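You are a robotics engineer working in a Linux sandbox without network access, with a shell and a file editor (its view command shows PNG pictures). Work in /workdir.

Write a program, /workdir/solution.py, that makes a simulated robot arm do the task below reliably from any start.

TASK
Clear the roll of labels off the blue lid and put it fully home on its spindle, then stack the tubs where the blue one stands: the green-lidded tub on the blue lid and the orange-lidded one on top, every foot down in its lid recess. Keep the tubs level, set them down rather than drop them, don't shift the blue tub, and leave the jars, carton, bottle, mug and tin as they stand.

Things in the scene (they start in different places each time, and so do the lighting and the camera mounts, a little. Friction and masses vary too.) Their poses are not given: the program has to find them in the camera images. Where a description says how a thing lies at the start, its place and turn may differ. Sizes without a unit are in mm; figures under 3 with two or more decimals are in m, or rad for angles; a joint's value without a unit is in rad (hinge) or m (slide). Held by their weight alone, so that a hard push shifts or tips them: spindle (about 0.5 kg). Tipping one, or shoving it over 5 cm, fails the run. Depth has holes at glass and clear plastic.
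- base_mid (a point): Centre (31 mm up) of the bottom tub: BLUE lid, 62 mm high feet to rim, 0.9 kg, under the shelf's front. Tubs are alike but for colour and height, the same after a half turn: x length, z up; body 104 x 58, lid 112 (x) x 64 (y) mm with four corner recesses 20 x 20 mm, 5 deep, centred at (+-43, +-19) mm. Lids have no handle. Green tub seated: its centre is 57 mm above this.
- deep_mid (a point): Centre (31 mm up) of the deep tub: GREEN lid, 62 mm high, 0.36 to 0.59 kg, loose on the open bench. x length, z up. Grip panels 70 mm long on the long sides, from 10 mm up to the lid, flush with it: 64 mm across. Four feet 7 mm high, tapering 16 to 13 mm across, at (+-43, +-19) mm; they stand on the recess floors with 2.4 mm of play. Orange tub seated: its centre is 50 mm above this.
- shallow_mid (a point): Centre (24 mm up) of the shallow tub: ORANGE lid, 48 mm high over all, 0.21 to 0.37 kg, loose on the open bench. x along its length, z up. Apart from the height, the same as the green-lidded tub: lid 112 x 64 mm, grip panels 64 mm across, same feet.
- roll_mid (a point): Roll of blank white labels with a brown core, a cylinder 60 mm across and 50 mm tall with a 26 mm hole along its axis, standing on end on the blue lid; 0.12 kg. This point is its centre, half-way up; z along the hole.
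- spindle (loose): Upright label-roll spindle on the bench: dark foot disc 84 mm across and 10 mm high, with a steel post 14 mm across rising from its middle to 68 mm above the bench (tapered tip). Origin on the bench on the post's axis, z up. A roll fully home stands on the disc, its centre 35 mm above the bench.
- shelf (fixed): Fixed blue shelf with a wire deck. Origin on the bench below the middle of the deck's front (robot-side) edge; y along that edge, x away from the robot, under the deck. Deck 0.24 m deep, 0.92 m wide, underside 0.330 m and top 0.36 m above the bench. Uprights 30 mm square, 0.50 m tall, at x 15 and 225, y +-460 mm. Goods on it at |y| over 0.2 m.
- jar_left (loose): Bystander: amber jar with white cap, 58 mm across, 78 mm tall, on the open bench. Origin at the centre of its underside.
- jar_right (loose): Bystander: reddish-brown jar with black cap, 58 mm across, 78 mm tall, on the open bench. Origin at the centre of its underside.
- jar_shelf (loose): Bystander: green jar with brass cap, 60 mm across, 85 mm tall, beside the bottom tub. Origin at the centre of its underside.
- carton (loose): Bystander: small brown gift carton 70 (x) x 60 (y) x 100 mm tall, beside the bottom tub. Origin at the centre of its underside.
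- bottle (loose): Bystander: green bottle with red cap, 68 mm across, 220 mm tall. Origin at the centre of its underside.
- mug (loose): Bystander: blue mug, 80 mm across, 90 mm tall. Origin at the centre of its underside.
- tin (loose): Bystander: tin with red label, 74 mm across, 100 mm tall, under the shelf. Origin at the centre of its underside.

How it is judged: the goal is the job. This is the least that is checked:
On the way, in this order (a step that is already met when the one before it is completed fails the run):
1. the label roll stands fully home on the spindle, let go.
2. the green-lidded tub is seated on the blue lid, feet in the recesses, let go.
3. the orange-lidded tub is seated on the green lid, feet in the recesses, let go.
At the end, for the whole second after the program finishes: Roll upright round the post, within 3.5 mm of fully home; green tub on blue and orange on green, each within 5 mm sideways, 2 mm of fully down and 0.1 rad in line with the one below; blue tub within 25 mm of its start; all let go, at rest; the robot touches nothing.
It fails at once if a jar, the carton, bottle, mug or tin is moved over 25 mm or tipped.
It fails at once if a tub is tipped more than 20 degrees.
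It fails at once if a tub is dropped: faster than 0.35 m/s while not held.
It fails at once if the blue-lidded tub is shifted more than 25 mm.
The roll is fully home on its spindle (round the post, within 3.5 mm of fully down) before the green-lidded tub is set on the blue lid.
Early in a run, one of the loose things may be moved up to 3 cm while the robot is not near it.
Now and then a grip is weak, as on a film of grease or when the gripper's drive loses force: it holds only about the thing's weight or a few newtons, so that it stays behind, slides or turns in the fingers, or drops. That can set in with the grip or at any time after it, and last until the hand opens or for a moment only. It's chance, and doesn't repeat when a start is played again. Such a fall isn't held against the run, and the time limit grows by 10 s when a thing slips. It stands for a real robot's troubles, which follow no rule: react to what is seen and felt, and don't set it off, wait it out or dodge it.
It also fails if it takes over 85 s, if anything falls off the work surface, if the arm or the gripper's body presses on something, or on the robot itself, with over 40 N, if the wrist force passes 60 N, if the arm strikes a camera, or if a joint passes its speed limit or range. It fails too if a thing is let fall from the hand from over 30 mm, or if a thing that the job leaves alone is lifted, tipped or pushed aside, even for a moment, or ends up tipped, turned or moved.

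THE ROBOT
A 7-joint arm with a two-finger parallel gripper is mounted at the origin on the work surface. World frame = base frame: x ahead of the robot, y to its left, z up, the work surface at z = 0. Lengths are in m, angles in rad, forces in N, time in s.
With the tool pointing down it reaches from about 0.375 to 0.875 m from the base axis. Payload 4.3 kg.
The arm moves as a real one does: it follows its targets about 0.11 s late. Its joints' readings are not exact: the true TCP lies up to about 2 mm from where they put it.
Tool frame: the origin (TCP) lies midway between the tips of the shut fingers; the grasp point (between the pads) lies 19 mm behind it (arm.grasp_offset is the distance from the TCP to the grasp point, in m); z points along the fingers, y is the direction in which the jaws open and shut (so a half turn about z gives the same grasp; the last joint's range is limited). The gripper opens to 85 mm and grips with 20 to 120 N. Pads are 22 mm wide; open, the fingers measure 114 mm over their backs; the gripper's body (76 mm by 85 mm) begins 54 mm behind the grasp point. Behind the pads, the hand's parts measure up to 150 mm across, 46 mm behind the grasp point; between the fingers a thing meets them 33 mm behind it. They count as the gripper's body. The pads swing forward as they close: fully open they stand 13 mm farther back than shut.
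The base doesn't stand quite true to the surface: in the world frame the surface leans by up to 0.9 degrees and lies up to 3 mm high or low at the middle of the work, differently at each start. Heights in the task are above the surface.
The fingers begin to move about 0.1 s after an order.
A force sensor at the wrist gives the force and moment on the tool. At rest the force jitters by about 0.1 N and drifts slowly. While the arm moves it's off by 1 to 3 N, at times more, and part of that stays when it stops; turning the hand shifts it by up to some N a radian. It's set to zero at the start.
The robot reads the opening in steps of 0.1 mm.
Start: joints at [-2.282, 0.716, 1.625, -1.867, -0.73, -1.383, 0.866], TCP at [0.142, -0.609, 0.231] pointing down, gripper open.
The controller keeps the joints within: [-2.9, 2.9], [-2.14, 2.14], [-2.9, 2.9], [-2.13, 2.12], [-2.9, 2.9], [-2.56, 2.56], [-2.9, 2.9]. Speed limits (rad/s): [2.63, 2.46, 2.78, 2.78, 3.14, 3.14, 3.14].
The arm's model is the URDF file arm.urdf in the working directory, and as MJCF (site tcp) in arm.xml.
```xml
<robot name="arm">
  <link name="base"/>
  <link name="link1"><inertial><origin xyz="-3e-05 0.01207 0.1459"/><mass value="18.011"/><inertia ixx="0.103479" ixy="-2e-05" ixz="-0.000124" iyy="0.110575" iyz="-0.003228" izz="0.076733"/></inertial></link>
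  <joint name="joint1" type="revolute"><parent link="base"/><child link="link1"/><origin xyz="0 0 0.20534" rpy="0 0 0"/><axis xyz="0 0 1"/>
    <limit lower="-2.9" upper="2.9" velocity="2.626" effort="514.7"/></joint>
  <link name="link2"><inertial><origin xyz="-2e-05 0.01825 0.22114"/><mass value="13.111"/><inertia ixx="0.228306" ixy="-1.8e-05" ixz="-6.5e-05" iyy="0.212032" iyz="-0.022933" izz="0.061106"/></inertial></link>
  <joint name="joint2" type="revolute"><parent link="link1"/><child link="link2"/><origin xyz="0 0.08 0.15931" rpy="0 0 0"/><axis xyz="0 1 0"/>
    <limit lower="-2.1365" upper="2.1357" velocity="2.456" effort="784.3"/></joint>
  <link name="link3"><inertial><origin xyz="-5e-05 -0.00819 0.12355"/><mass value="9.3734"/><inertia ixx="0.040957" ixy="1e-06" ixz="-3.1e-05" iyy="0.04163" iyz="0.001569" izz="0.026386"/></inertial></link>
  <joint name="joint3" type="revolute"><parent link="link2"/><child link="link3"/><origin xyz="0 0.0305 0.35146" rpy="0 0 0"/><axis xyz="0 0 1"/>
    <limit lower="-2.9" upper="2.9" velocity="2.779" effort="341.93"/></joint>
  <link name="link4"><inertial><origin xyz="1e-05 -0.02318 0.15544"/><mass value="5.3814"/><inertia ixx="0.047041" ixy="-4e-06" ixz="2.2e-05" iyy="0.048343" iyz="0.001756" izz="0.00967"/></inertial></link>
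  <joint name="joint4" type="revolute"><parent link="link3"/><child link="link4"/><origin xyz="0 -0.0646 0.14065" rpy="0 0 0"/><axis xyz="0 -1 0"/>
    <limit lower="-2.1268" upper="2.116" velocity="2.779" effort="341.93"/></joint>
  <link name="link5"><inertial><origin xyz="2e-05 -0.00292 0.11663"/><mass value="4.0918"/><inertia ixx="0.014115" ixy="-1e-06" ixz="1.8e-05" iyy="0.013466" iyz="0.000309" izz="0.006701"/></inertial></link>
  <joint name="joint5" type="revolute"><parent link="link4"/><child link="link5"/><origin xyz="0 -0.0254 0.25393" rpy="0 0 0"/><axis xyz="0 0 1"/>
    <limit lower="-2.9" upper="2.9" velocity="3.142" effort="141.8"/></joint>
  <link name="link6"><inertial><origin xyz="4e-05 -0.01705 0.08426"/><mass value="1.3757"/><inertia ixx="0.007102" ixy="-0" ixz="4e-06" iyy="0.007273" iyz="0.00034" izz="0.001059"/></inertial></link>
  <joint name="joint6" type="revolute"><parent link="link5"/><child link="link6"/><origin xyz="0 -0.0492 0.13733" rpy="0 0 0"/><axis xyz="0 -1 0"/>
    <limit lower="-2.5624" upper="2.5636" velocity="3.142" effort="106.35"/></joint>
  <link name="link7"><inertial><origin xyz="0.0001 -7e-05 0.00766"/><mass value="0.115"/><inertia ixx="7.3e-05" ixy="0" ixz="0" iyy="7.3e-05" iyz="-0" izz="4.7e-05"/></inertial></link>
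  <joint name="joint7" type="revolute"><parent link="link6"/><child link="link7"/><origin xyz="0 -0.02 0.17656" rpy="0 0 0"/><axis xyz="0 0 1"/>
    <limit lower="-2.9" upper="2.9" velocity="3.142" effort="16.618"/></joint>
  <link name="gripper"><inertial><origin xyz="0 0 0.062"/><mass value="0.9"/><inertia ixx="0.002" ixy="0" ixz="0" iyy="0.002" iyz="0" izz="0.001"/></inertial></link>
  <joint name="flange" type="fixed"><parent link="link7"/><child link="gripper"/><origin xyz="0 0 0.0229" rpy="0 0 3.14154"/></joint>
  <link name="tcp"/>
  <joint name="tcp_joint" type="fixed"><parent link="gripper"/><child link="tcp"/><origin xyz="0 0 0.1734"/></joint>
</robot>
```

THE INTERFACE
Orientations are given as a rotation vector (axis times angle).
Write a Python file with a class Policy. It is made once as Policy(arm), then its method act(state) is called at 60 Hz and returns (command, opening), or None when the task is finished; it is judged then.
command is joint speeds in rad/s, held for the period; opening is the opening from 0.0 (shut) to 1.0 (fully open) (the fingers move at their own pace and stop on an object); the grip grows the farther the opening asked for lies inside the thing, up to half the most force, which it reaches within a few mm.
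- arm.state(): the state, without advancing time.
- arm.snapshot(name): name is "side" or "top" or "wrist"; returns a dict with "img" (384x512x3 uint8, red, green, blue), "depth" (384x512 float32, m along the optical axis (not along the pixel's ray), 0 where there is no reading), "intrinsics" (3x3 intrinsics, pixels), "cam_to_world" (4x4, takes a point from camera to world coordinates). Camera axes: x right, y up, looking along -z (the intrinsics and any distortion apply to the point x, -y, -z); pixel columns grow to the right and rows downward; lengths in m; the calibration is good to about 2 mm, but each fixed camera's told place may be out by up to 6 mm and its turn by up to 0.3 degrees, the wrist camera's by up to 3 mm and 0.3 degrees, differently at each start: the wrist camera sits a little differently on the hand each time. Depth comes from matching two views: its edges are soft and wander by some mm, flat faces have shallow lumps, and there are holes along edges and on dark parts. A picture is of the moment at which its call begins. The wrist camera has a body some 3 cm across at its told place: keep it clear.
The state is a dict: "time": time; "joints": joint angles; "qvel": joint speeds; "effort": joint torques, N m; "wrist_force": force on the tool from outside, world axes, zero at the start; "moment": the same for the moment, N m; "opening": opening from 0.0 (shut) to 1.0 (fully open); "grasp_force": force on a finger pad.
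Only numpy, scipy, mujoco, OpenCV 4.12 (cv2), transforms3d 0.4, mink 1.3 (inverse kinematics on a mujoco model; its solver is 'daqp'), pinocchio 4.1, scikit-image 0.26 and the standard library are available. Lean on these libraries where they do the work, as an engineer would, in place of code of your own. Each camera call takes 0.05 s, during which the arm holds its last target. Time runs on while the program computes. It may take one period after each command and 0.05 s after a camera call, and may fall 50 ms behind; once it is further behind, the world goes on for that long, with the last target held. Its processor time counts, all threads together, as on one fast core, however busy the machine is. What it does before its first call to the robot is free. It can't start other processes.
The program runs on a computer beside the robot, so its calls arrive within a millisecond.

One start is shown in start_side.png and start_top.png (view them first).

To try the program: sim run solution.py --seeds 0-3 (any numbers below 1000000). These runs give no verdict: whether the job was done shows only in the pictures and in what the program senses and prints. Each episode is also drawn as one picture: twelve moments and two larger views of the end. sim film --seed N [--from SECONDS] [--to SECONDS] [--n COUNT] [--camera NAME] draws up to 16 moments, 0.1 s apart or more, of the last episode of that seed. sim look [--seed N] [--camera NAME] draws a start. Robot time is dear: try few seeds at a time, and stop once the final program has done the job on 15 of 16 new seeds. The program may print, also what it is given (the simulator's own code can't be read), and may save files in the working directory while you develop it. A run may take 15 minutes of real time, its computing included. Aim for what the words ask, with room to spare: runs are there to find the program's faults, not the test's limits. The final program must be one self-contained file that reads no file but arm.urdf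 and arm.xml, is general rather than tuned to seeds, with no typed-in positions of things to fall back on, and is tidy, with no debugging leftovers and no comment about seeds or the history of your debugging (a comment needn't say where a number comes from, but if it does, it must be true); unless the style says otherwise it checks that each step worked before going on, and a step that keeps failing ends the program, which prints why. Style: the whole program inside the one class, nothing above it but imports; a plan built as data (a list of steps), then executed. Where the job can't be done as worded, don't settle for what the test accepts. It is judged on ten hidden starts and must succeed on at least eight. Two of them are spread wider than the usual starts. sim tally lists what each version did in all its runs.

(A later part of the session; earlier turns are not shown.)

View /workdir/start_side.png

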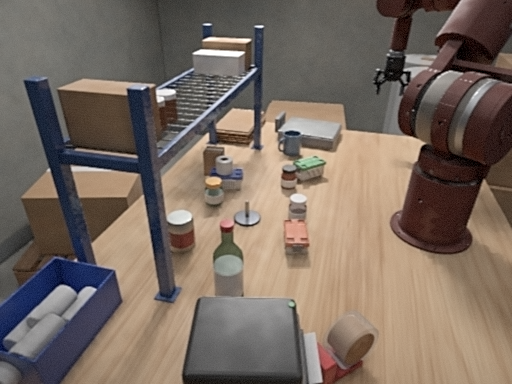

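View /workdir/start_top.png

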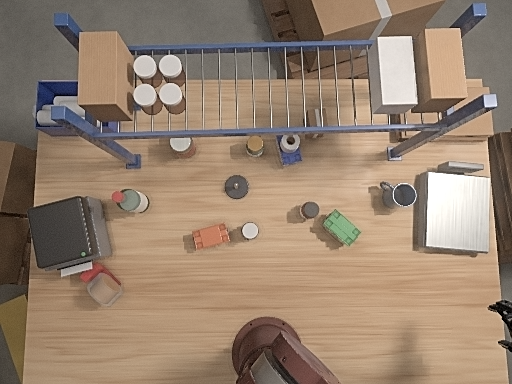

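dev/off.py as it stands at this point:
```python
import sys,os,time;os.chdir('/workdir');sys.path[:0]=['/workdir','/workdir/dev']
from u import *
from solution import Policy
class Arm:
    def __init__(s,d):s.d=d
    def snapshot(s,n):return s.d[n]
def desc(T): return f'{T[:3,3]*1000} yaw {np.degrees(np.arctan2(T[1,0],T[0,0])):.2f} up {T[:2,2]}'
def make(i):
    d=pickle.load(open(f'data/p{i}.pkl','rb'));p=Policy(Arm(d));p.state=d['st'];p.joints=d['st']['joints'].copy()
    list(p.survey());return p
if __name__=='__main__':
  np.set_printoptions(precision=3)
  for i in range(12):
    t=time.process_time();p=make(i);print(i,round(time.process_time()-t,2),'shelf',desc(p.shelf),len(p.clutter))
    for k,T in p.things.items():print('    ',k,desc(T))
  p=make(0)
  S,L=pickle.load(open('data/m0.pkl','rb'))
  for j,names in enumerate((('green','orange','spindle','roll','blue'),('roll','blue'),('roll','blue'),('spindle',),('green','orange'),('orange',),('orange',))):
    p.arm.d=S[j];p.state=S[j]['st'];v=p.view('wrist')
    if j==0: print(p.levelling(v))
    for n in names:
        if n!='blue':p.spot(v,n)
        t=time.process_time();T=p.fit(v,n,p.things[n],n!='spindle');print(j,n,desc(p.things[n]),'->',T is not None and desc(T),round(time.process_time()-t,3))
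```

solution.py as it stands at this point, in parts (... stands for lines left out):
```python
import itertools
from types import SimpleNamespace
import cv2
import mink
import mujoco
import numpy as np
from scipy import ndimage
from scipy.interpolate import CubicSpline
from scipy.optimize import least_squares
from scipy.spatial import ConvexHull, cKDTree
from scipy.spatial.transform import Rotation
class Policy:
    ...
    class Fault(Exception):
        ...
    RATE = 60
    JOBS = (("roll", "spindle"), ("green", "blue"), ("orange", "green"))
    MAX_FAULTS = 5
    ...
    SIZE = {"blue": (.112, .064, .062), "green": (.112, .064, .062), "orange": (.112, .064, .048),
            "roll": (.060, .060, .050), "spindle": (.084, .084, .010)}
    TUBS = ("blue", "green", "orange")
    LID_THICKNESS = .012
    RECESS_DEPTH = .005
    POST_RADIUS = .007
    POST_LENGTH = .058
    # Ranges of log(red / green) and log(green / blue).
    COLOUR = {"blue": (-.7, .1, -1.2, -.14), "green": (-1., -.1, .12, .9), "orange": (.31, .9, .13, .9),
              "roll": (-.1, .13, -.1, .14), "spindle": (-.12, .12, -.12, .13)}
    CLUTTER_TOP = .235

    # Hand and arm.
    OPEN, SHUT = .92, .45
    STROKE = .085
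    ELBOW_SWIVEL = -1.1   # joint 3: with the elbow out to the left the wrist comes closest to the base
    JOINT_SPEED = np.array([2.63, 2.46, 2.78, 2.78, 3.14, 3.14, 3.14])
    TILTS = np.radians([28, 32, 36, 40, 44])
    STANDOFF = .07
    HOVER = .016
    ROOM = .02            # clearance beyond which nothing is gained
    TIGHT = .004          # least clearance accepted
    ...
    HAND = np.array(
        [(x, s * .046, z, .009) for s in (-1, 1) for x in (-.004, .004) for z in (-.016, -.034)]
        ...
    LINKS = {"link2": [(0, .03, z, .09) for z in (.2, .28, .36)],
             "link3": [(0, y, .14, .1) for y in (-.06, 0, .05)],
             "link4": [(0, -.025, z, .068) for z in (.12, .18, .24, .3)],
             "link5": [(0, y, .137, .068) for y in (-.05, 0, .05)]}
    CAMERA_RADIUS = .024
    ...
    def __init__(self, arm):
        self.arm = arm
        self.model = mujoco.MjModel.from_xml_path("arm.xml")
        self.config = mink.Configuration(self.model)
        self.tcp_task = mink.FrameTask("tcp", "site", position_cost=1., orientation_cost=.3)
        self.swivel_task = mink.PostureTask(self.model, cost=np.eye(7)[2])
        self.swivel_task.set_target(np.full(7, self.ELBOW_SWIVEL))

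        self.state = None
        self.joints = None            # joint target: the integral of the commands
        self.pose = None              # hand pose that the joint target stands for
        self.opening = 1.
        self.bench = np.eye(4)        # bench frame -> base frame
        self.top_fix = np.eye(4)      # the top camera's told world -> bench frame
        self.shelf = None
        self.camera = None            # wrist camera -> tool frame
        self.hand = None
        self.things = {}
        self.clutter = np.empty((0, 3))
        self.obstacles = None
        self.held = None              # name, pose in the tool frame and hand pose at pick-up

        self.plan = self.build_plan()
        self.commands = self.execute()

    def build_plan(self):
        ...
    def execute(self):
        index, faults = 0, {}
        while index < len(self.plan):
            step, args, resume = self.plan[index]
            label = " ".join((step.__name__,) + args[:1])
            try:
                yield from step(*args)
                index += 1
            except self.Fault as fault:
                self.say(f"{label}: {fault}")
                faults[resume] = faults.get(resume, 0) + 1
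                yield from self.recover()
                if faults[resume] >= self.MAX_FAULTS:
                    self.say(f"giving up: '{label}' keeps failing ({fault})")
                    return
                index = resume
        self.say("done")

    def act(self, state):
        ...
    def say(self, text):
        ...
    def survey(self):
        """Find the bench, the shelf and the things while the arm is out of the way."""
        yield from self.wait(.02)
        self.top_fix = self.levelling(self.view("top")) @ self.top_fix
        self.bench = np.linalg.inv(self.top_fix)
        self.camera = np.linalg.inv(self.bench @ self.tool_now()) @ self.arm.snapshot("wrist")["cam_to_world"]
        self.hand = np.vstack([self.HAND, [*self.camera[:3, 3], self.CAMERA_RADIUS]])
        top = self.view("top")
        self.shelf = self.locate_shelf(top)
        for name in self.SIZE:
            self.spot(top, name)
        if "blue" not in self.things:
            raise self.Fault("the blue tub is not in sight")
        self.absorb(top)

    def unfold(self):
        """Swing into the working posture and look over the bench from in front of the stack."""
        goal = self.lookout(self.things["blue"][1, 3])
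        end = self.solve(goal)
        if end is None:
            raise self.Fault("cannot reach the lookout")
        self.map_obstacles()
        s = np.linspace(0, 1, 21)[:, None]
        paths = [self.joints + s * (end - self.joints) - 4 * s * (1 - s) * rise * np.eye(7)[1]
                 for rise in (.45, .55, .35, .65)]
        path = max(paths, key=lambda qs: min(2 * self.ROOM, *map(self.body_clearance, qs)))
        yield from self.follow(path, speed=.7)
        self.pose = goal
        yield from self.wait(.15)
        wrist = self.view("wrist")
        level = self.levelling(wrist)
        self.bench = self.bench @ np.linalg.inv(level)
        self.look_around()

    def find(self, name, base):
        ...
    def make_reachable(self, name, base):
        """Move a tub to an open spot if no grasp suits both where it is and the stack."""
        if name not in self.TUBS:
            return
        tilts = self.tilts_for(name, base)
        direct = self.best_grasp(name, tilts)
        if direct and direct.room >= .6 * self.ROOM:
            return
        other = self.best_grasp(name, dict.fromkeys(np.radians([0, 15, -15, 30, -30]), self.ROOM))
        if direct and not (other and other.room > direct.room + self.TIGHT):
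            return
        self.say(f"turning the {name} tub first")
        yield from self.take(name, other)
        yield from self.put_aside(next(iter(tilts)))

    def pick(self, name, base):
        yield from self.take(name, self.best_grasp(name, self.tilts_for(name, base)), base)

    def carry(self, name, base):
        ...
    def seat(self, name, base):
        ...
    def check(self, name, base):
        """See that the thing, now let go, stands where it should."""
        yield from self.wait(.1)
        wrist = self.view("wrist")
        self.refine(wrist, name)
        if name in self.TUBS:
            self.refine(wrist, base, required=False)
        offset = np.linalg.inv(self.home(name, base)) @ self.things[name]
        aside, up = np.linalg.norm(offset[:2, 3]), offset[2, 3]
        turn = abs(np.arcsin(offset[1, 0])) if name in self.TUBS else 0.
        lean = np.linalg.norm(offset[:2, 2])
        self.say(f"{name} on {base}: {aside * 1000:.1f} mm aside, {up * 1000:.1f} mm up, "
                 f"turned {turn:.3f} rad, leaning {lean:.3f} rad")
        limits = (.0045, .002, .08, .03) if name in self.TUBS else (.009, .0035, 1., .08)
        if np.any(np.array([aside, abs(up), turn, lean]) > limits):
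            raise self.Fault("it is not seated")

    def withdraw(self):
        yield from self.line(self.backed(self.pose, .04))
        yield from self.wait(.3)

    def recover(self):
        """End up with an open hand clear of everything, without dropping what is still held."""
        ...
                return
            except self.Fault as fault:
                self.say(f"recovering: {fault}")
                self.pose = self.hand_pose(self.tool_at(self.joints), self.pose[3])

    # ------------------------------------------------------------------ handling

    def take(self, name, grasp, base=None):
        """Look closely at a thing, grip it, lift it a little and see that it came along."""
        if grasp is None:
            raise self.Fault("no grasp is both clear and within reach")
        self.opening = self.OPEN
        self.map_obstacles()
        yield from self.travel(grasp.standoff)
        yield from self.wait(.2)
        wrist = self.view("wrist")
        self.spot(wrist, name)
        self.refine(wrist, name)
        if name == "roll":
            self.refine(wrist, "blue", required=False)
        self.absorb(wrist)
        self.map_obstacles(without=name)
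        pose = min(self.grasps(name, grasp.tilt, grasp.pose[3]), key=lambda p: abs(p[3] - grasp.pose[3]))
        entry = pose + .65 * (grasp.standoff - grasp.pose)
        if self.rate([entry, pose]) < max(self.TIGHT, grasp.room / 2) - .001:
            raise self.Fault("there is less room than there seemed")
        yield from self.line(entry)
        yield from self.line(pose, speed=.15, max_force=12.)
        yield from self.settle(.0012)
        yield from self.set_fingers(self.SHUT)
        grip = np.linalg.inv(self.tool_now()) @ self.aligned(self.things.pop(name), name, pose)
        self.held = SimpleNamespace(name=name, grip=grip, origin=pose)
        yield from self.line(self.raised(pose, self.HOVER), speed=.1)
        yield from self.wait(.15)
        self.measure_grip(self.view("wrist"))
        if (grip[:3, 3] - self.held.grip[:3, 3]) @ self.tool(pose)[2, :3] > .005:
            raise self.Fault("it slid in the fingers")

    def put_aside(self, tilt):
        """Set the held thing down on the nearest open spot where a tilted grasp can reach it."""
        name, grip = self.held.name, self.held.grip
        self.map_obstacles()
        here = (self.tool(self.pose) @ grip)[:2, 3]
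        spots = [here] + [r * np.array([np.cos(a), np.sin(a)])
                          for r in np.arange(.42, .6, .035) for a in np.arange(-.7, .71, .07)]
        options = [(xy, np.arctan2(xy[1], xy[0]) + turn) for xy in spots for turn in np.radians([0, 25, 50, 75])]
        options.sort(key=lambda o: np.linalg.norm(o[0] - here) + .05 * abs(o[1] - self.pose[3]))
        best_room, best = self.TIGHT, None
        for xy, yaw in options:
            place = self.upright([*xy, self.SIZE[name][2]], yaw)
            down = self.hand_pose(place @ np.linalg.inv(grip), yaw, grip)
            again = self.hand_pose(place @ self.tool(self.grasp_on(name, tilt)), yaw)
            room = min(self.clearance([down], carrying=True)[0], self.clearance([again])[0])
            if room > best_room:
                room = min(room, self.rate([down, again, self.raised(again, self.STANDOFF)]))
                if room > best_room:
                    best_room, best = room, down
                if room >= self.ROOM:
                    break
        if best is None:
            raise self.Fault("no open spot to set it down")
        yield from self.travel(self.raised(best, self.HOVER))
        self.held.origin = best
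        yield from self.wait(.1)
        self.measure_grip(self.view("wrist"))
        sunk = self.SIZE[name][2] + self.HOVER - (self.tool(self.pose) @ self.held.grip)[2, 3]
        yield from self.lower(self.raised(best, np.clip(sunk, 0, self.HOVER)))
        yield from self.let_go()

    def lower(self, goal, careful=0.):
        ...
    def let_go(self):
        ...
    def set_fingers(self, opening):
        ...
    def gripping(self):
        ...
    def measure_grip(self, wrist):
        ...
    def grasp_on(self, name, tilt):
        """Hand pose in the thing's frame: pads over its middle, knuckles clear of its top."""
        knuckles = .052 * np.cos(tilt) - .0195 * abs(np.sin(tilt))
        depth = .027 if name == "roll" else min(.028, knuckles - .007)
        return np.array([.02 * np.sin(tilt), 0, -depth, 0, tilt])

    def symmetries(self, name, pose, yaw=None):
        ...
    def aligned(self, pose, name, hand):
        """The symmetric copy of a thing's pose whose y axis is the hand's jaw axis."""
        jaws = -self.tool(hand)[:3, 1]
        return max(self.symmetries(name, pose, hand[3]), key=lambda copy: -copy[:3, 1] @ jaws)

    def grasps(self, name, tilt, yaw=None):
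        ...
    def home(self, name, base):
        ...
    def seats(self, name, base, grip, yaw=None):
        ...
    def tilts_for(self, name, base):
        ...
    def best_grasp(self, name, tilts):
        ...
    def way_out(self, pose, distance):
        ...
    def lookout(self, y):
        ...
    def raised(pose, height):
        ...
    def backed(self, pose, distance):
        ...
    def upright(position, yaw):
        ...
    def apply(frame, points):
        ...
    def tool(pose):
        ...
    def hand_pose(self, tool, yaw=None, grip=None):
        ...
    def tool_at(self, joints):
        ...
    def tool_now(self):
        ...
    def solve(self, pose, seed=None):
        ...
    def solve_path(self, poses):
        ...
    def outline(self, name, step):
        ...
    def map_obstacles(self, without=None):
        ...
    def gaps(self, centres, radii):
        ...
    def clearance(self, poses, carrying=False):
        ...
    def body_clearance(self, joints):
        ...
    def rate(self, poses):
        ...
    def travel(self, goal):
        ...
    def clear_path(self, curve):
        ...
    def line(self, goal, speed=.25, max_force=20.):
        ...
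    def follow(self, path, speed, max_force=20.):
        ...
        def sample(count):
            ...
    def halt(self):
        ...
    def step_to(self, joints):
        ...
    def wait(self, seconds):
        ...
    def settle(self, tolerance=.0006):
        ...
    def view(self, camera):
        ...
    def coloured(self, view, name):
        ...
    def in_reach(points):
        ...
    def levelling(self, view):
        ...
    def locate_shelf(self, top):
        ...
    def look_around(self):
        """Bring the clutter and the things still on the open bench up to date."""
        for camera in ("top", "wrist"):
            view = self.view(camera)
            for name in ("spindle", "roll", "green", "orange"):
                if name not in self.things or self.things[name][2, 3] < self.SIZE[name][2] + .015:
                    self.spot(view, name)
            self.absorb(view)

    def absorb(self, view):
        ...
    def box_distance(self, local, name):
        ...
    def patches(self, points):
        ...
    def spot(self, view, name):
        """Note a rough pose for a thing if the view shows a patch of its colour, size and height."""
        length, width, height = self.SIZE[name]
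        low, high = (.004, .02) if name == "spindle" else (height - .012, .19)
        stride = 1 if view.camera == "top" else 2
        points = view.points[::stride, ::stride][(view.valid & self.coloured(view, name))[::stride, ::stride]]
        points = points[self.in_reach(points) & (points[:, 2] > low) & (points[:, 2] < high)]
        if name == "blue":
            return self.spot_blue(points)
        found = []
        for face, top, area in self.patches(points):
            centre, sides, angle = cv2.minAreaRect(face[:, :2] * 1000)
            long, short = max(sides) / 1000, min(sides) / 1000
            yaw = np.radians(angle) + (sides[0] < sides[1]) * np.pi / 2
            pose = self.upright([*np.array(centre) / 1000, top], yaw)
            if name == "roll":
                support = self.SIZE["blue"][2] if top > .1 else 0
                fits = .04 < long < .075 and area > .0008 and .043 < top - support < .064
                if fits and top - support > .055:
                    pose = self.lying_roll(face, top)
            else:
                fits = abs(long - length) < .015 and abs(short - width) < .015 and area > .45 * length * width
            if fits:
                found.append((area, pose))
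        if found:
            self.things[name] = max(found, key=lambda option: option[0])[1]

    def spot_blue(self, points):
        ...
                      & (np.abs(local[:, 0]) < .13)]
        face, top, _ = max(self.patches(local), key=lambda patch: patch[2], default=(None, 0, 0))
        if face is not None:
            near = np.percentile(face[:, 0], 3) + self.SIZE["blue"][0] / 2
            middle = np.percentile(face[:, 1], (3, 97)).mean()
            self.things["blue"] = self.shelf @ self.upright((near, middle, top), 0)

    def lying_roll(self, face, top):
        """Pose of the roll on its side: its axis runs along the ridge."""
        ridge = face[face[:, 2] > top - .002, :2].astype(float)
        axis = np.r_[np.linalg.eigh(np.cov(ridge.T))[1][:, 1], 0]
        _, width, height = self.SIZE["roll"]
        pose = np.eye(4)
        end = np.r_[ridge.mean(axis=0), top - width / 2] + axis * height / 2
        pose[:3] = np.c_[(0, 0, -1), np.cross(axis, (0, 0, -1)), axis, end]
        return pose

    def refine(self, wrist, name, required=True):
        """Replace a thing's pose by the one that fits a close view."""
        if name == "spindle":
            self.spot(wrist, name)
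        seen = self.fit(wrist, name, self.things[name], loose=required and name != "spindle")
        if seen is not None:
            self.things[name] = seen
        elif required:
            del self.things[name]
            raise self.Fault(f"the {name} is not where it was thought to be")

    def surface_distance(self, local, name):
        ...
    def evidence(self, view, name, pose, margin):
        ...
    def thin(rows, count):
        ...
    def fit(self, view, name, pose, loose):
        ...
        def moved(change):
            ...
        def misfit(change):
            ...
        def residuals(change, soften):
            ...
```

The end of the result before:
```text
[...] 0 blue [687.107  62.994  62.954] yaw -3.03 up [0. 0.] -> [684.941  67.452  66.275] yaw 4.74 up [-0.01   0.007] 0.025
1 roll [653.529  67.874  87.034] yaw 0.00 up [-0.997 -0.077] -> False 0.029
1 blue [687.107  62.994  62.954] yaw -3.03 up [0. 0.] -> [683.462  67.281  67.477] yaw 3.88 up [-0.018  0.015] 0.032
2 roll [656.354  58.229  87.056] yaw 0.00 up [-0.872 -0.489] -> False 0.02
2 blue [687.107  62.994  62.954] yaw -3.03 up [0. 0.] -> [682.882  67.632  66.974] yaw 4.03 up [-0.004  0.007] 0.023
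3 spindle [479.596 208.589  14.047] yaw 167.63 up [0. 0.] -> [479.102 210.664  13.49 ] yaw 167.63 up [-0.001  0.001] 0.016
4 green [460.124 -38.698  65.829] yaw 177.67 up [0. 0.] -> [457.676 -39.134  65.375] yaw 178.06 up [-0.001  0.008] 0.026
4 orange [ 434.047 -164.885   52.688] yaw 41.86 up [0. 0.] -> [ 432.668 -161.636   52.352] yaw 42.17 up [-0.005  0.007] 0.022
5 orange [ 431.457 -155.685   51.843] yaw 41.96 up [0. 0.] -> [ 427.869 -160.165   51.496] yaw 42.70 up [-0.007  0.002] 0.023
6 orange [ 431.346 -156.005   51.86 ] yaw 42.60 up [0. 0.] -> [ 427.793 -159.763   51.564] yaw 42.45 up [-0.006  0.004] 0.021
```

```bash
cd /workdir; cat > dev/t.py <<'E'
from off import *
ims=[]
for i in (1,6,8,9,10,11):
    p=make(i);v=p.view('top');k=v.valid&p.coloured(v,'spindle')&(v.points[...,2]>.004)&(v.points[...,2]<.02)&p.in_reach(v.points)
    for f,top,a in p.patches(v.points[k]): print(i,f.mean(0),cv2.minAreaRect(f[:,:2]*1000)[1],top,a)
    im=p.arm.d['top']['img'][...,::-1].copy();im[k]=(255,0,255);ims.append(im[100:280])
cv2.imwrite('pics/a.png',cv2.resize(np.hstack([np.vstack(ims[:3]),np.vstack(ims[3:])]),None,fx=2,fy=2,interpolation=0))
E
python dev/t.py
```

View /workdir/pics/a.png

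```text
1 [ 0.4093 -0.3909  0.0148] (24.069978713989258, 78.15571594238281) 0.017986512 0.000576
1 [ 0.4902 -0.5311  0.016 ] (5.520626544952393, 127.40367126464844) 0.018988715 0.000512
1 [0.49   0.0174 0.0097] (68.49104309082031, 74.49811553955078) 0.01205227 0.0038559999999999996
1 [ 0.5969 -0.6878  0.0164] (72.43016052246094, 6.4314775466918945) 0.017854922 0.00039999999999999996
1 [0.6541 0.4497 0.0092] (44.33664321899414, 12.520689010620117) 0.014773604 0.000368
6 [ 0.3678 -0.4434  0.0098] (43.28528594970703, 50.863773345947266) 0.014060424 0.001408
6 [ 0.4714 -0.3383  0.0096] (64.35972595214844, 57.927513122558594) 0.011975484 0.002176
6 [0.6427 0.0373 0.0126] (83.4505615234375, 35.995697021484375) 0.015781734 0.000464
6 [ 0.655  -0.4544  0.0078] (23.34091567993164, 46.33673095703125) 0.010745588 0.000352
6 [0.655  0.4395 0.0087] (35.09769821166992, 59.057796478271484) 0.012690313 0.000544
8 [0.3966 0.2006 0.0098] (68.58211517333984, 72.7363052368164) 0.012095532 0.003744
9 [ 0.4722 -0.5305  0.0142] (20.32711410522461, 249.354736328125) 0.017596766 0.0011359999999999999
9 [ 0.4785 -0.4017  0.0101] (165.41433715820312, 111.55661010742188) 0.013199336 0.00456
9 [0.6445 0.4513 0.0076] (46.02677917480469, 62.1464958190918) 0.009073056 0.000432
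10 [ 0.4525 -0.5268  0.0157] (82.67523193359375, 18.267295837402344) 0.018551754 0.000496
10 [ 0.5041 -0.4215  0.0145] (21.327199935913086, 22.588150024414062) 0.017525546 0.00031999999999999997
10 [0.5393 0.0979 0.0093] (68.08521270751953, 71.93135833740234) 0.011570423 0.0038399999999999997
10 [ 0.6223 -0.4713  0.006 ] (59.5606575012207, 27.407651901245117) 0.0073393066 0.000448
10 [ 0.6636 -0.0636  0.0132] (131.7139892578125, 28.818021774291992) 0.016692188 0.00056
10 [0.6668 0.4394 0.0088] (46.49310302734375, 60.98870086669922) 0.011108187 0.000624
11 [ 0.4411 -0.333   0.012 ] (69.88044738769531, 66.00199127197266) 0.014570942 0.003424
11 [ 0.4825 -0.5323  0.016 ] (13.03272533416748, 61.969608306884766) 0.018961655 0.000416
```

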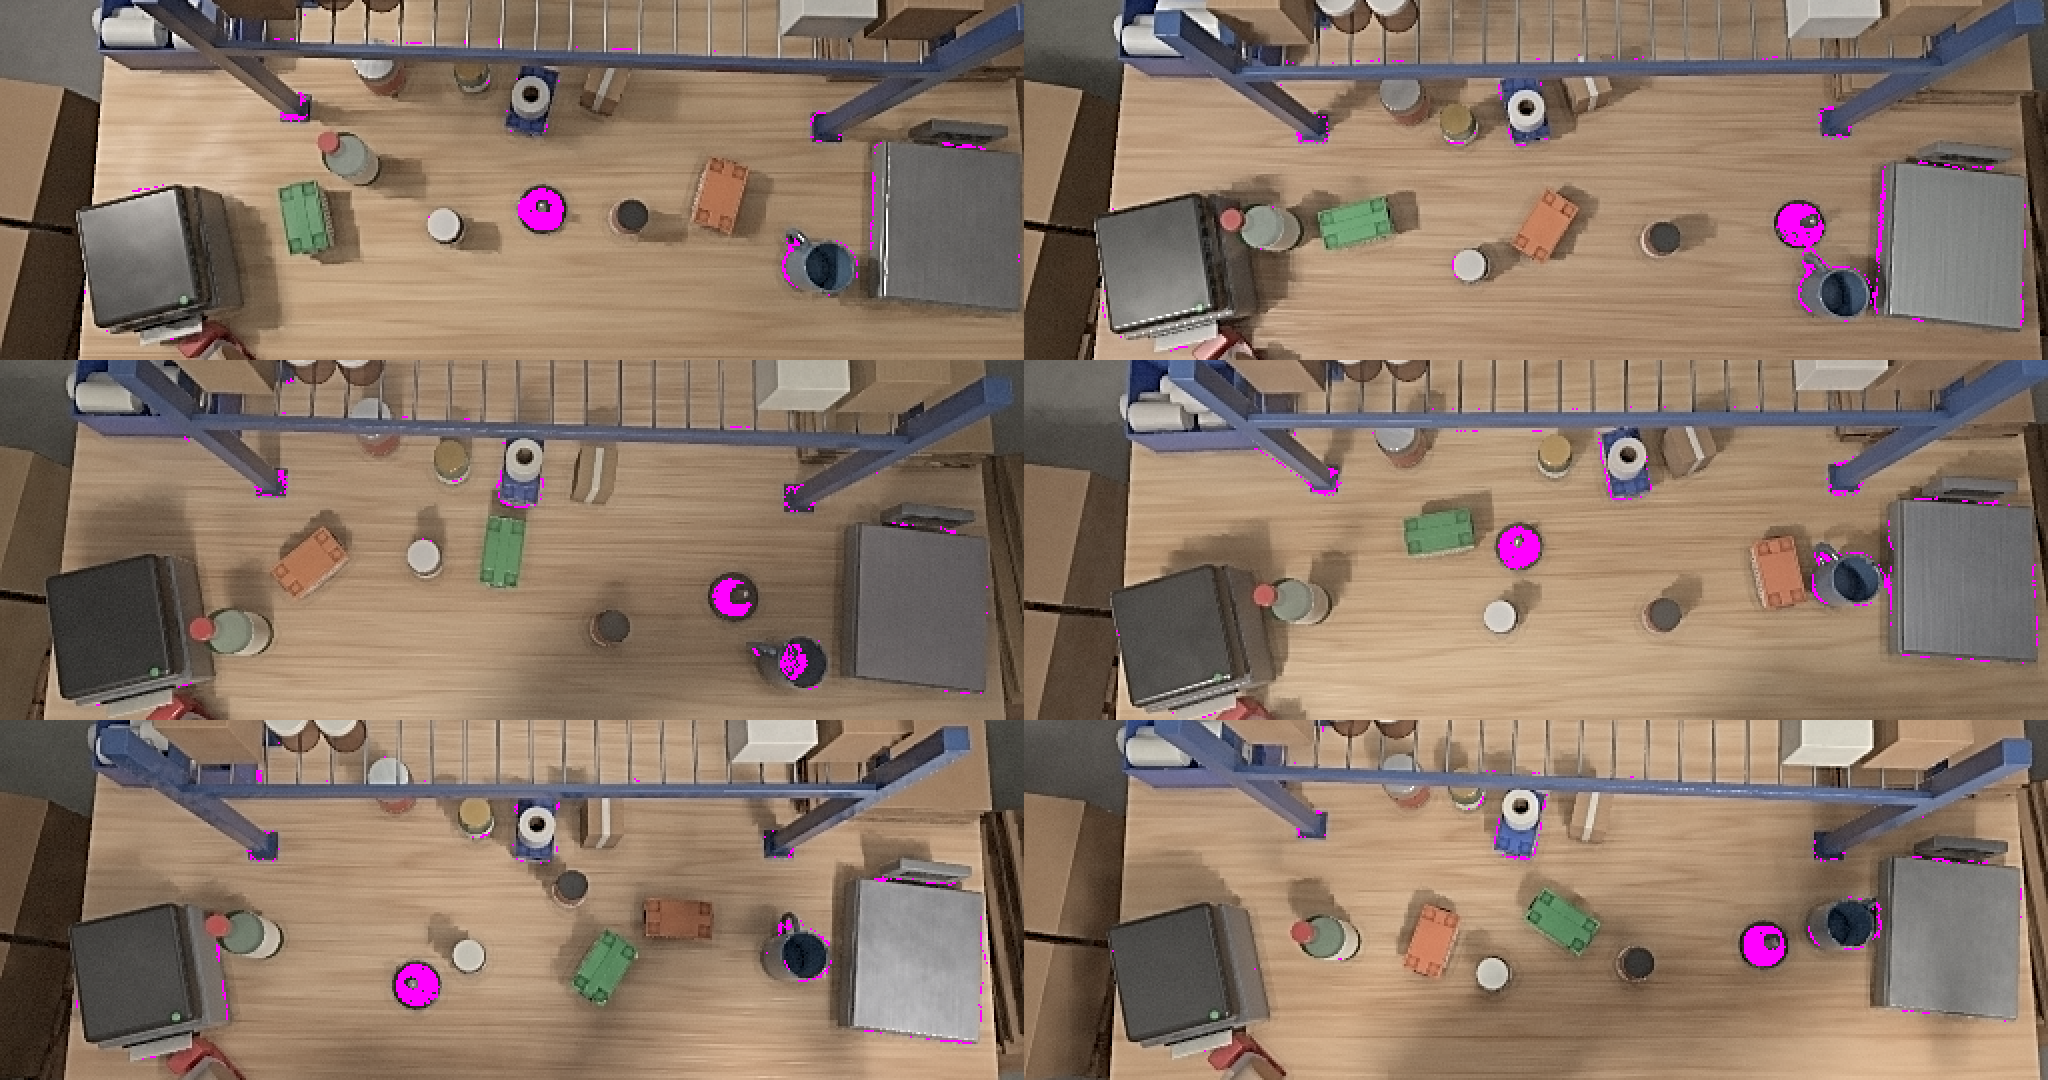

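```bash
cd /workdir; cat > dev/ed.py <<'E'
def edit(*pairs):
    s=open('/workdir/solution.py').read()
    for a,b in zip(pairs[::2],pairs[1::2]):
        assert s.count(a)==1,(s.count(a),a)
        s=s.replace(a,b)
    open('/workdir/solution.py','w').write(s)
def between(a,b,new):
    s=open('/workdir/solution.py').read()
    assert s.count(a)==1,a
    i=s.index(a);j=s.index(b,i+1)
    open('/workdir/solution.py','w').write(s[:i]+new+s[j:])
E
cd dev; python - <<'E'
from ed import *
edit('"spindle": (-.12, .12, -.12, .13)}','"spindle": (-.12, .15, -.12, .15)}',
'''        self.things = {}
''','''        self.jaw_offset = 0.          # where the wrist camera sees the middle between the jaws
        self.things = {}
        self.placed = set()
''',
'''                yield from step(*args)
''','''                if not self.placed.intersection(args[:1]):
                    yield from step(*args)
''',
'''        self.bench = self.bench @ np.linalg.inv(level)
        self.look_around()
''','''        self.bench = self.bench @ np.linalg.inv(level)
        self.pose = self.hand_pose(self.tool_at(self.joints), goal[3])
''',
'''        yield from self.take(name, other)
''','''        yield from self.grab(name, (yield from self.approach(name, other)))
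''',
'''        yield from self.take(name, self.best_grasp(name, self.tilts_for(name, base)), base)
''','''        grasp = yield from self.approach(name, self.best_grasp(name, self.tilts_for(name, base)))
        if not self.confirm_home(name, base):
            yield from self.grab(name, grasp)
''',
'''                if name not in self.things or self.things[name][2, 3] < self.SIZE[name][2] + .015:
                    self.spot(view, name)
''','''                if not self.placed.intersection((name, "roll" if name == "spindle" else name)):
                    self.spot(view, name)
''',
'''        return np.array([.02 * np.sin(tilt), 0, -depth, 0, tilt])''','''        return np.array([.02 * np.sin(tilt), -self.jaw_offset, -depth, 0, tilt])''',
'''        jaws = -self.tool(hand)[:3, 1]
        return max(self.symmetries(name, pose, hand[3]), key=lambda copy: -copy[:3, 1] @ jaws)''',
'''        jaws = self.tool(hand)[:3, 1]
        return max(self.symmetries(name, pose, hand[3]), key=lambda copy: copy[:3, 1] @ jaws)''',
)
between('        offset = np.linalg.inv(self.home(name, base))','    def withdraw','''        if not self.confirm_home(name, base):
            raise self.Fault("it is not seated")

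''')
between('    def take(self','    def put_aside','''    def approach(self, name, grasp):
        """Go to the grasp's standoff and measure the thing from there."""
        if grasp is None:
            raise self.Fault("no grasp is both clear and within reach")
        self.opening = self.OPEN
        self.map_obstacles()
        yield from self.travel(grasp.standoff)
        yield from self.wait(.2)
        wrist = self.view("wrist")
        self.spot(wrist, name)
        self.refine(wrist, name)
        if name == "roll" and np.linalg.norm(self.things["roll"][:2, 3] - self.things["blue"][:2, 3]) < .06:
            self.refine(wrist, "blue", required=False, rough=True)
        self.absorb(wrist)
        return grasp

    def grab(self, name, grasp):
        """Grip a thing, lift it a little and see that it came along."""
        self.map_obstacles(without=name)
        pose = min(self.grasps(name, grasp.tilt, grasp.pose[3]), key=lambda p: np.abs(p - grasp.pose).sum())
        entry = pose + .65 * (grasp.standoff - grasp.pose)
        if self.rate([entry, pose]) < max(self.TIGHT, grasp.room / 2) - .001:
            raise self.Fault("there is less room than there seemed")
        yield from self.line(entry)
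        yield from self.line(pose, speed=.15, max_force=12.)
        yield from self.settle(.0012)
        yield from self.set_fingers(self.SHUT)
        grip = np.linalg.inv(self.tool_now()) @ self.aligned(self.things.pop(name), name, pose)
        self.held = SimpleNamespace(name=name, grip=grip, origin=pose)
        yield from self.line(self.raised(pose, self.HOVER), speed=.1)
        yield from self.wait(.15)
        self.measure_grip(self.view("wrist"))
        if (grip[:3, 3] - self.held.grip[:3, 3]) @ self.tool(pose)[2, :3] > .005:
            raise self.Fault("it slid in the fingers")
        self.jaw_offset = np.clip(self.held.grip[1, 3], -.004, .004)

    def confirm_home(self, name, base):
        """Mark a thing as placed if its last measured pose is seated on its base."""
        offset = np.linalg.inv(self.home(name, base)) @ self.things[name]
        aside, up = np.linalg.norm(offset[:2, 3]), offset[2, 3]
        turn = abs(np.arcsin(offset[1, 0])) if name in self.TUBS else 0.
        lean = np.linalg.norm(offset[:2, 2])
        limits = (.0045, .002, .08, .03) if name in self.TUBS else (.009, .0035, 1., .08)
        if aside < .02:
            self.say(f"{name} on {base}: {aside * 1000:.1f} mm aside, {up * 1000:.1f} mm up, "
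                     f"turned {turn:.3f} rad, leaning {lean:.3f} rad")
        if np.all(np.array([aside, abs(up), turn, lean]) < limits):
            self.placed.add(name)
        return name in self.placed

''')
between('        points = view.points[::stride, ::stride][(view.valid & self.coloured(view, name))','    def lying_roll','''        height_seen = view.points[..., 2]
        mask = view.valid & self.coloured(view, name) & (height_seen > low) & (height_seen < high)
        if name == "spindle":
            mask = cv2.morphologyEx(mask.astype(np.uint8), cv2.MORPH_OPEN, np.ones((3, 3))) > 0
        points = view.points[::stride, ::stride][mask[::stride, ::stride]]
        points = points[self.in_reach(points)]
        if name in self.things:
            points = points[np.linalg.norm(points[:, :2] - self.things[name][:2, 3], axis=1) < .11]
        if name == "blue":
            return self.spot_blue(points)
        found = []
        for face, top, area in self.patches(points):
            centre, sides, angle = cv2.minAreaRect(face[:, :2] * 1000)
            long, short = max(sides) / 1000, min(sides) / 1000
            yaw = np.radians(angle) + (sides[0] < sides[1]) * np.pi / 2
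            pose = self.upright([*np.array(centre) / 1000, top], yaw)
            if name == "roll":
                on_lid = np.linalg.norm(pose[:2, 3] - self.things["blue"][:2, 3]) < .06
                rise = top - on_lid * self.SIZE["blue"][2]
                fits = .04 < long < .075 and area > .0008 and .043 < rise < .068
                ridge = face[face[:, 2] > top - .002, :2]
                if rise > .055 and min(cv2.minAreaRect(ridge)[1]) < .04:
                    pose = self.lying_roll(ridge.astype(float), top)
            elif name == "spindle":
                fits = .055 < short and long < .1 and area > .002
            else:
                fits = abs(long - length) < .015 and abs(short - width) < .015 and area > .45 * length * width
            if fits:
                found.append((area, pose))
        if found:
            self.things[name] = max(found, key=lambda option: option[0])[1]

    def spot_blue(self, points):
        """The roll and the shelf hide the blue lid's far end, so it is placed by its near end."""
        local = self.apply(np.linalg.inv(self.shelf), points)
        local = local[(np.abs(local[:, 2] - self.SIZE["blue"][2]) < .012) & (np.abs(local[:, 1]) < .3)
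                      & (np.abs(local[:, 0]) < .13)]
        face, top, _ = max(self.patches(local), key=lambda patch: patch[2], default=(None, 0, 0))
        if face is not None:
            lid = local[np.all(np.abs(local[:, :2] - face[:, :2].mean(axis=0)) < (.11, .05), axis=1)]
            middle = np.percentile(lid[:, 0], 2) + self.SIZE["blue"][0] / 2, np.percentile(lid[:, 1], (3, 97)).mean()
            self.things["blue"] = self.shelf @ self.upright((*middle, top), 0)

''')
edit('''    def lying_roll(self, face, top):''','''    def lying_roll(self, ridge, top):''',
'''        ridge = face[face[:, 2] > top - .002, :2].astype(float)
''','',
'''        for name in self.SIZE:
            self.spot(top, name)
        if "blue" not in self.things:
            raise self.Fault("the blue tub is not in sight")
''','''        self.spot(top, "blue")
        if "blue" not in self.things:
            raise self.Fault("the blue tub is not in sight")
        for name in ("spindle", "roll", "green", "orange"):
            self.spot(top, name)
''',
'required=True):\n        """Replace','required=True, rough=False):\n        """Replace',
'loose=required and name != "spindle")','loose=(required or rough) and name != "spindle")')
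E
cd ..; python dev/off.py | grep -v -E '^ +(green|orange)'
cat > dev/dbg.py <<'E'

import pickle, time, os
Base=Policy
class Policy(Base):
    def __init__(s,arm):
        s.shots=[];s.trace=[];s.cpu=0
        outer=s
        class A:
            def snapshot(_,n):
                d=arm.snapshot(n);outer.shots.append((outer.state['time'],n,d));return d
        super().__init__(A())
    def build_plan(s):
        def wrap(f):
            def g(*a):
                s.say(f'> {f.__name__} {a[:1]} cpu {s.cpu:.1f}');yield from f(*a)
            g.__name__=f.__name__;return g
        return [(wrap(f),a,r) for f,a,r in super().build_plan()]
    def fit(s,v,name,pose,loose):
        T=super().fit(v,name,pose,loose)
        f=lambda T:f'{(T[:3,3]*1000).round(1)} yaw {np.degrees(np.arctan2(T[1,0],T[0,0])):.1f} up {T[:2,2].round(3)}'
        s.say(f'   fit#{len(s.shots)-1} {name} '+(f'{f(T)} moved {((T-pose)[:3,3]*1000).round(1)}' if T is not None else 'FAILED '+f(pose)));return T
    def best_grasp(s,name,tilts):
        g=super().best_grasp(name,tilts)
        s.say(f'   grasp {name} '+(f'{g.pose[:3].round(3)} {np.degrees(g.pose[3:]).round(0)} room {g.room:.4f}' if g else 'none')+f' of {({round(np.degrees(k)):round(float(v),3) for k,v in tilts.items()})}');return g
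    def lower(s,goal,careful=0.):
        r=yield from super().lower(goal,careful)
        s.say(f'   lower short {r*1000:.1f} err {((s.tool_now()[:3,3]-goal[:3])*1000).round(1)} F {s.state["wrist_force"].round(1)}');return r
    def act(s,st):
        t=time.process_time()
        try: r=super().act(st)
        except Exception:
            import traceback;print(traceback.format_exc());r=None
        s.cpu+=time.process_time()-t
        s.trace.append((st,s.joints.copy(),s.opening))
        if r is None or (st['time']>84 and not hasattr(s,'sv')):
            s.sv=1;n=len([f for f in os.listdir('data') if f.startswith('r')]);print('saved',n)
            pickle.dump(dict(shots=s.shots,trace=s.trace,bench=s.bench,top_fix=s.top_fix,camera=s.camera,clutter=s.clutter,things=s.things,shelf=s.shelf),open(f'data/r{n}.pkl','wb'))
        return r
E
cat > dev/go.sh <<'E'
cd /workdir; cat solution.py dev/dbg.py $2 > dev/run.py; sim run dev/run.py --seeds $1
E
```

```text
0 0.08 shelf [644.305 -12.38    0.   ] yaw -3.03 up [0. 0.] 10326
     blue [686.725  65.573  62.954] yaw -3.03 up [0. 0.]
     spindle [472.951 198.436  11.686] yaw 89.82 up [0. 0.]
     roll [686.726  68.378 110.351] yaw 0.98 up [0. 0.]
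1 0.08 shelf [637.939  -7.079   0.   ] yaw -2.51 up [0. 0.] 10592
     blue [671.11   33.096  61.993] yaw -2.51 up [0. 0.]
     spindle [490.858  18.192  12.02 ] yaw 89.91 up [0. 0.]
     roll [661.209  32.44  110.157] yaw 165.51 up [0. 0.]
2 0.07 shelf [637.587  35.733   0.   ] yaw 2.71 up [0. 0.] 10689
     blue [663.923  20.976  61.798] yaw 2.71 up [0. 0.]
     spindle [487.163  90.152  12.278] yaw 169.64 up [0. 0.]
     roll [666.648  20.145 110.724] yaw 79.16 up [0. 0.]
3 0.06 shelf [631.642 -13.004   0.   ] yaw 0.64 up [0. 0.] 10151
     blue [655.045 -28.37   62.042] yaw 0.64 up [0. 0.]
     spindle [ 499.481 -205.849   11.841] yaw 89.09 up [0. 0.]
     roll [659.308 -36.658 110.318] yaw 7.32 up [0. 0.]
4 0.06 shelf [645.504   1.106   0.   ] yaw -2.77 up [0. 0.] 10178
     blue [676.873 -22.076  64.273] yaw -2.77 up [0. 0.]
     spindle [455.651 362.887  12.758] yaw 35.47 up [0. 0.]
     roll [679.91  -25.336 110.037] yaw 176.07 up [0. 0.]
5 0.05 shelf [611.878   3.018   0.   ] yaw 2.52 up [0. 0.] 9991
     blue [635.472 -21.721  67.476] yaw 2.52 up [0. 0.]
     spindle [569.408  88.831  12.435] yaw 2.26 up [0. 0.]
     roll [619.209 -14.002 111.341] yaw 131.68 up [0. 0.]
6 0.07 shelf [639.773  -8.484   0.   ] yaw -0.44 up [0. 0.] 10571
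     blue [680.206  18.124  62.521] yaw -0.44 up [0. 0.]
     spindle [ 473.43  -343.908   12.677] yaw 15.28 up [0. 0.]
     roll [685.32   14.866 111.354] yaw 168.47 up [0. 0.]
7 0.06 shelf [640.934   0.      0.   ] yaw -1.41 up [0. 0.] 10556
     blue [671.737  92.18   62.162] yaw -1.41 up [0. 0.]
     spindle [517.895 -82.803  11.295] yaw 60.27 up [0. 0.]
     roll [676.69   97.917 109.098] yaw 1.50 up [0. 0.]
8 0.06 shelf [635.154  24.089   0.   ] yaw 1.68 up [0. 0.] 9950
     blue [668.707   7.082  64.261] yaw 1.68 up [0. 0.]
     spindle [398.753 202.704  12.028] yaw 129.47 up [0. 0.]
     roll [658.558   4.73  110.539] yaw 179.56 up [0. 0.]
9 0.06 shelf [652.532  -8.91    0.   ] yaw 1.49 up [0. 0.] 10323
     blue [683.772  73.354  62.838] yaw 1.49 up [0. 0.]
     spindle [ 497.475 -400.619   12.073] yaw 29.81 up [0. 0.]
     roll [669.344  72.654 110.006] yaw 18.60 up [0. 0.]
10 0.06 shelf [646.289 -12.728   0.   ] yaw -2.03 up [0. 0.] 10668
     blue [676.99  -86.937  61.255] yaw -2.03 up [0. 0.]
     spindle [538.23   98.048  11.497] yaw 179.42 up [0. 0.]
     roll [672.87  -87.028 111.048] yaw 130.36 up [0. 0.]
11 0.06 shelf [625.961   0.13    0.   ] yaw -2.75 up [0. 0.] 9861
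     blue [657.622  84.881  62.016] yaw -2.75 up [0. 0.]
     spindle [ 441.387 -335.957   14.322] yaw 17.92 up [0. 0.]
     roll [662.325  83.942 111.971] yaw 177.07 up [0. 0.]
[[ 1.     0.     0.006 -0.   ]
 [ 0.     1.    -0.008  0.   ]
 [-0.006  0.008  1.    -0.001]
 [ 0.     0.     0.     1.   ]]
0 green [459.512 -41.078  66.237] yaw 178.53 up [0. 0.] -> [458.42  -40.858  65.81 ] yaw 178.04 up [-0.006  0.006] 0.047
0 orange [ 433.012 -165.114   53.18 ] yaw 42.35 up [0. 0.] -> [ 433.48  -163.833   52.946] yaw 41.95 up [-0.011  0.012] 0.041
0 spindle [472.622 197.56   12.477] yaw 91.09 up [0. 0.] -> [474.791 197.609  11.8  ] yaw 91.09 up [-0.  0.] 0.033
0 roll [688.608  70.746 116.141] yaw 31.18 up [0. 0.] -> [685.975  70.467 116.332] yaw 31.19 up [-0.023  0.01 ] 0.029
0 blue [686.725  65.573  62.954] yaw -3.03 up [0. 0.] -> [684.94   67.452  66.275] yaw 4.74 up [-0.01   0.007] 0.056
1 roll [685.918  68.968 117.029] yaw 1.78 up [0. 0.] -> [685.4    70.446 117.161] yaw 1.78 up [0.01  0.014] 0.027
1 blue [686.725  65.573  62.954] yaw -3.03 up [0. 0.] -> [683.462  67.281  67.476] yaw 3.88 up [-0.018  0.015] 0.049
2 roll [687.404  70.37  117.056] yaw 149.25 up [0. 0.] -> [684.817  70.417 117.235] yaw 149.25 up [-0.004  0.006] 0.027
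2 blue [686.725  65.573  62.954] yaw -3.03 up [0. 0.] -> [682.866  67.627  66.911] yaw 4.02 up [-0.002  0.008] 0.051
3 spindle [478.018 213.398  14.023] yaw 100.24 up [0. 0.] -> [479.104 210.676  13.557] yaw 100.24 up [-0.001  0.   ] 0.027
4 green [460.124 -38.698  65.829] yaw 177.67 up [0. 0.] -> [457.676 -39.134  65.375] yaw 178.06 up [-0.001  0.008] 0.052
4 orange [ 434.047 -164.885   52.687] yaw 41.86 up [0. 0.] -> [ 432.668 -161.636   52.352] yaw 42.17 up [-0.005  0.007] 0.033
5 orange [ 431.337 -155.562   51.851] yaw 42.23 up [0. 0.] -> [ 427.869 -160.165   51.496] yaw 42.71 up [-0.007  0.002] 0.025
6 orange [ 431.346 -156.005   51.86 ] yaw 42.60 up [0. 0.] -> [ 427.793 -159.763   51.564] yaw 42.45 up [-0.006  0.004] 0.024
numpy/lib/_function_base_impl.py:571: RuntimeWarning: Mean of empty slice.
  avg = a.mean(axis, **keepdims_kw)
numpy/_core/_methods.py:136: RuntimeWarning: invalid value encountered in divide
  ret = um.true_divide(
/workdir/solution.py:915: RuntimeWarning: Degrees of freedom <= 0 for slice
  axis = np.r_[np.linalg.eigh(np.cov(ridge.T))[1][:, 1], 0]
numpy/lib/_function_base_impl.py:2914: RuntimeWarning: divide by zero encountered in divide
  c *= np.true_divide(1, fact)
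numpy/lib/_function_base_impl.py:2914: RuntimeWarning: invalid value encountered in multiply
  c *= np.true_divide(1, fact)
/workdir/solution.py:918: RuntimeWarning: Mean of empty slice.
  end = np.r_[ridge.mean(axis=0), top - width / 2] + axis * height / 2
```

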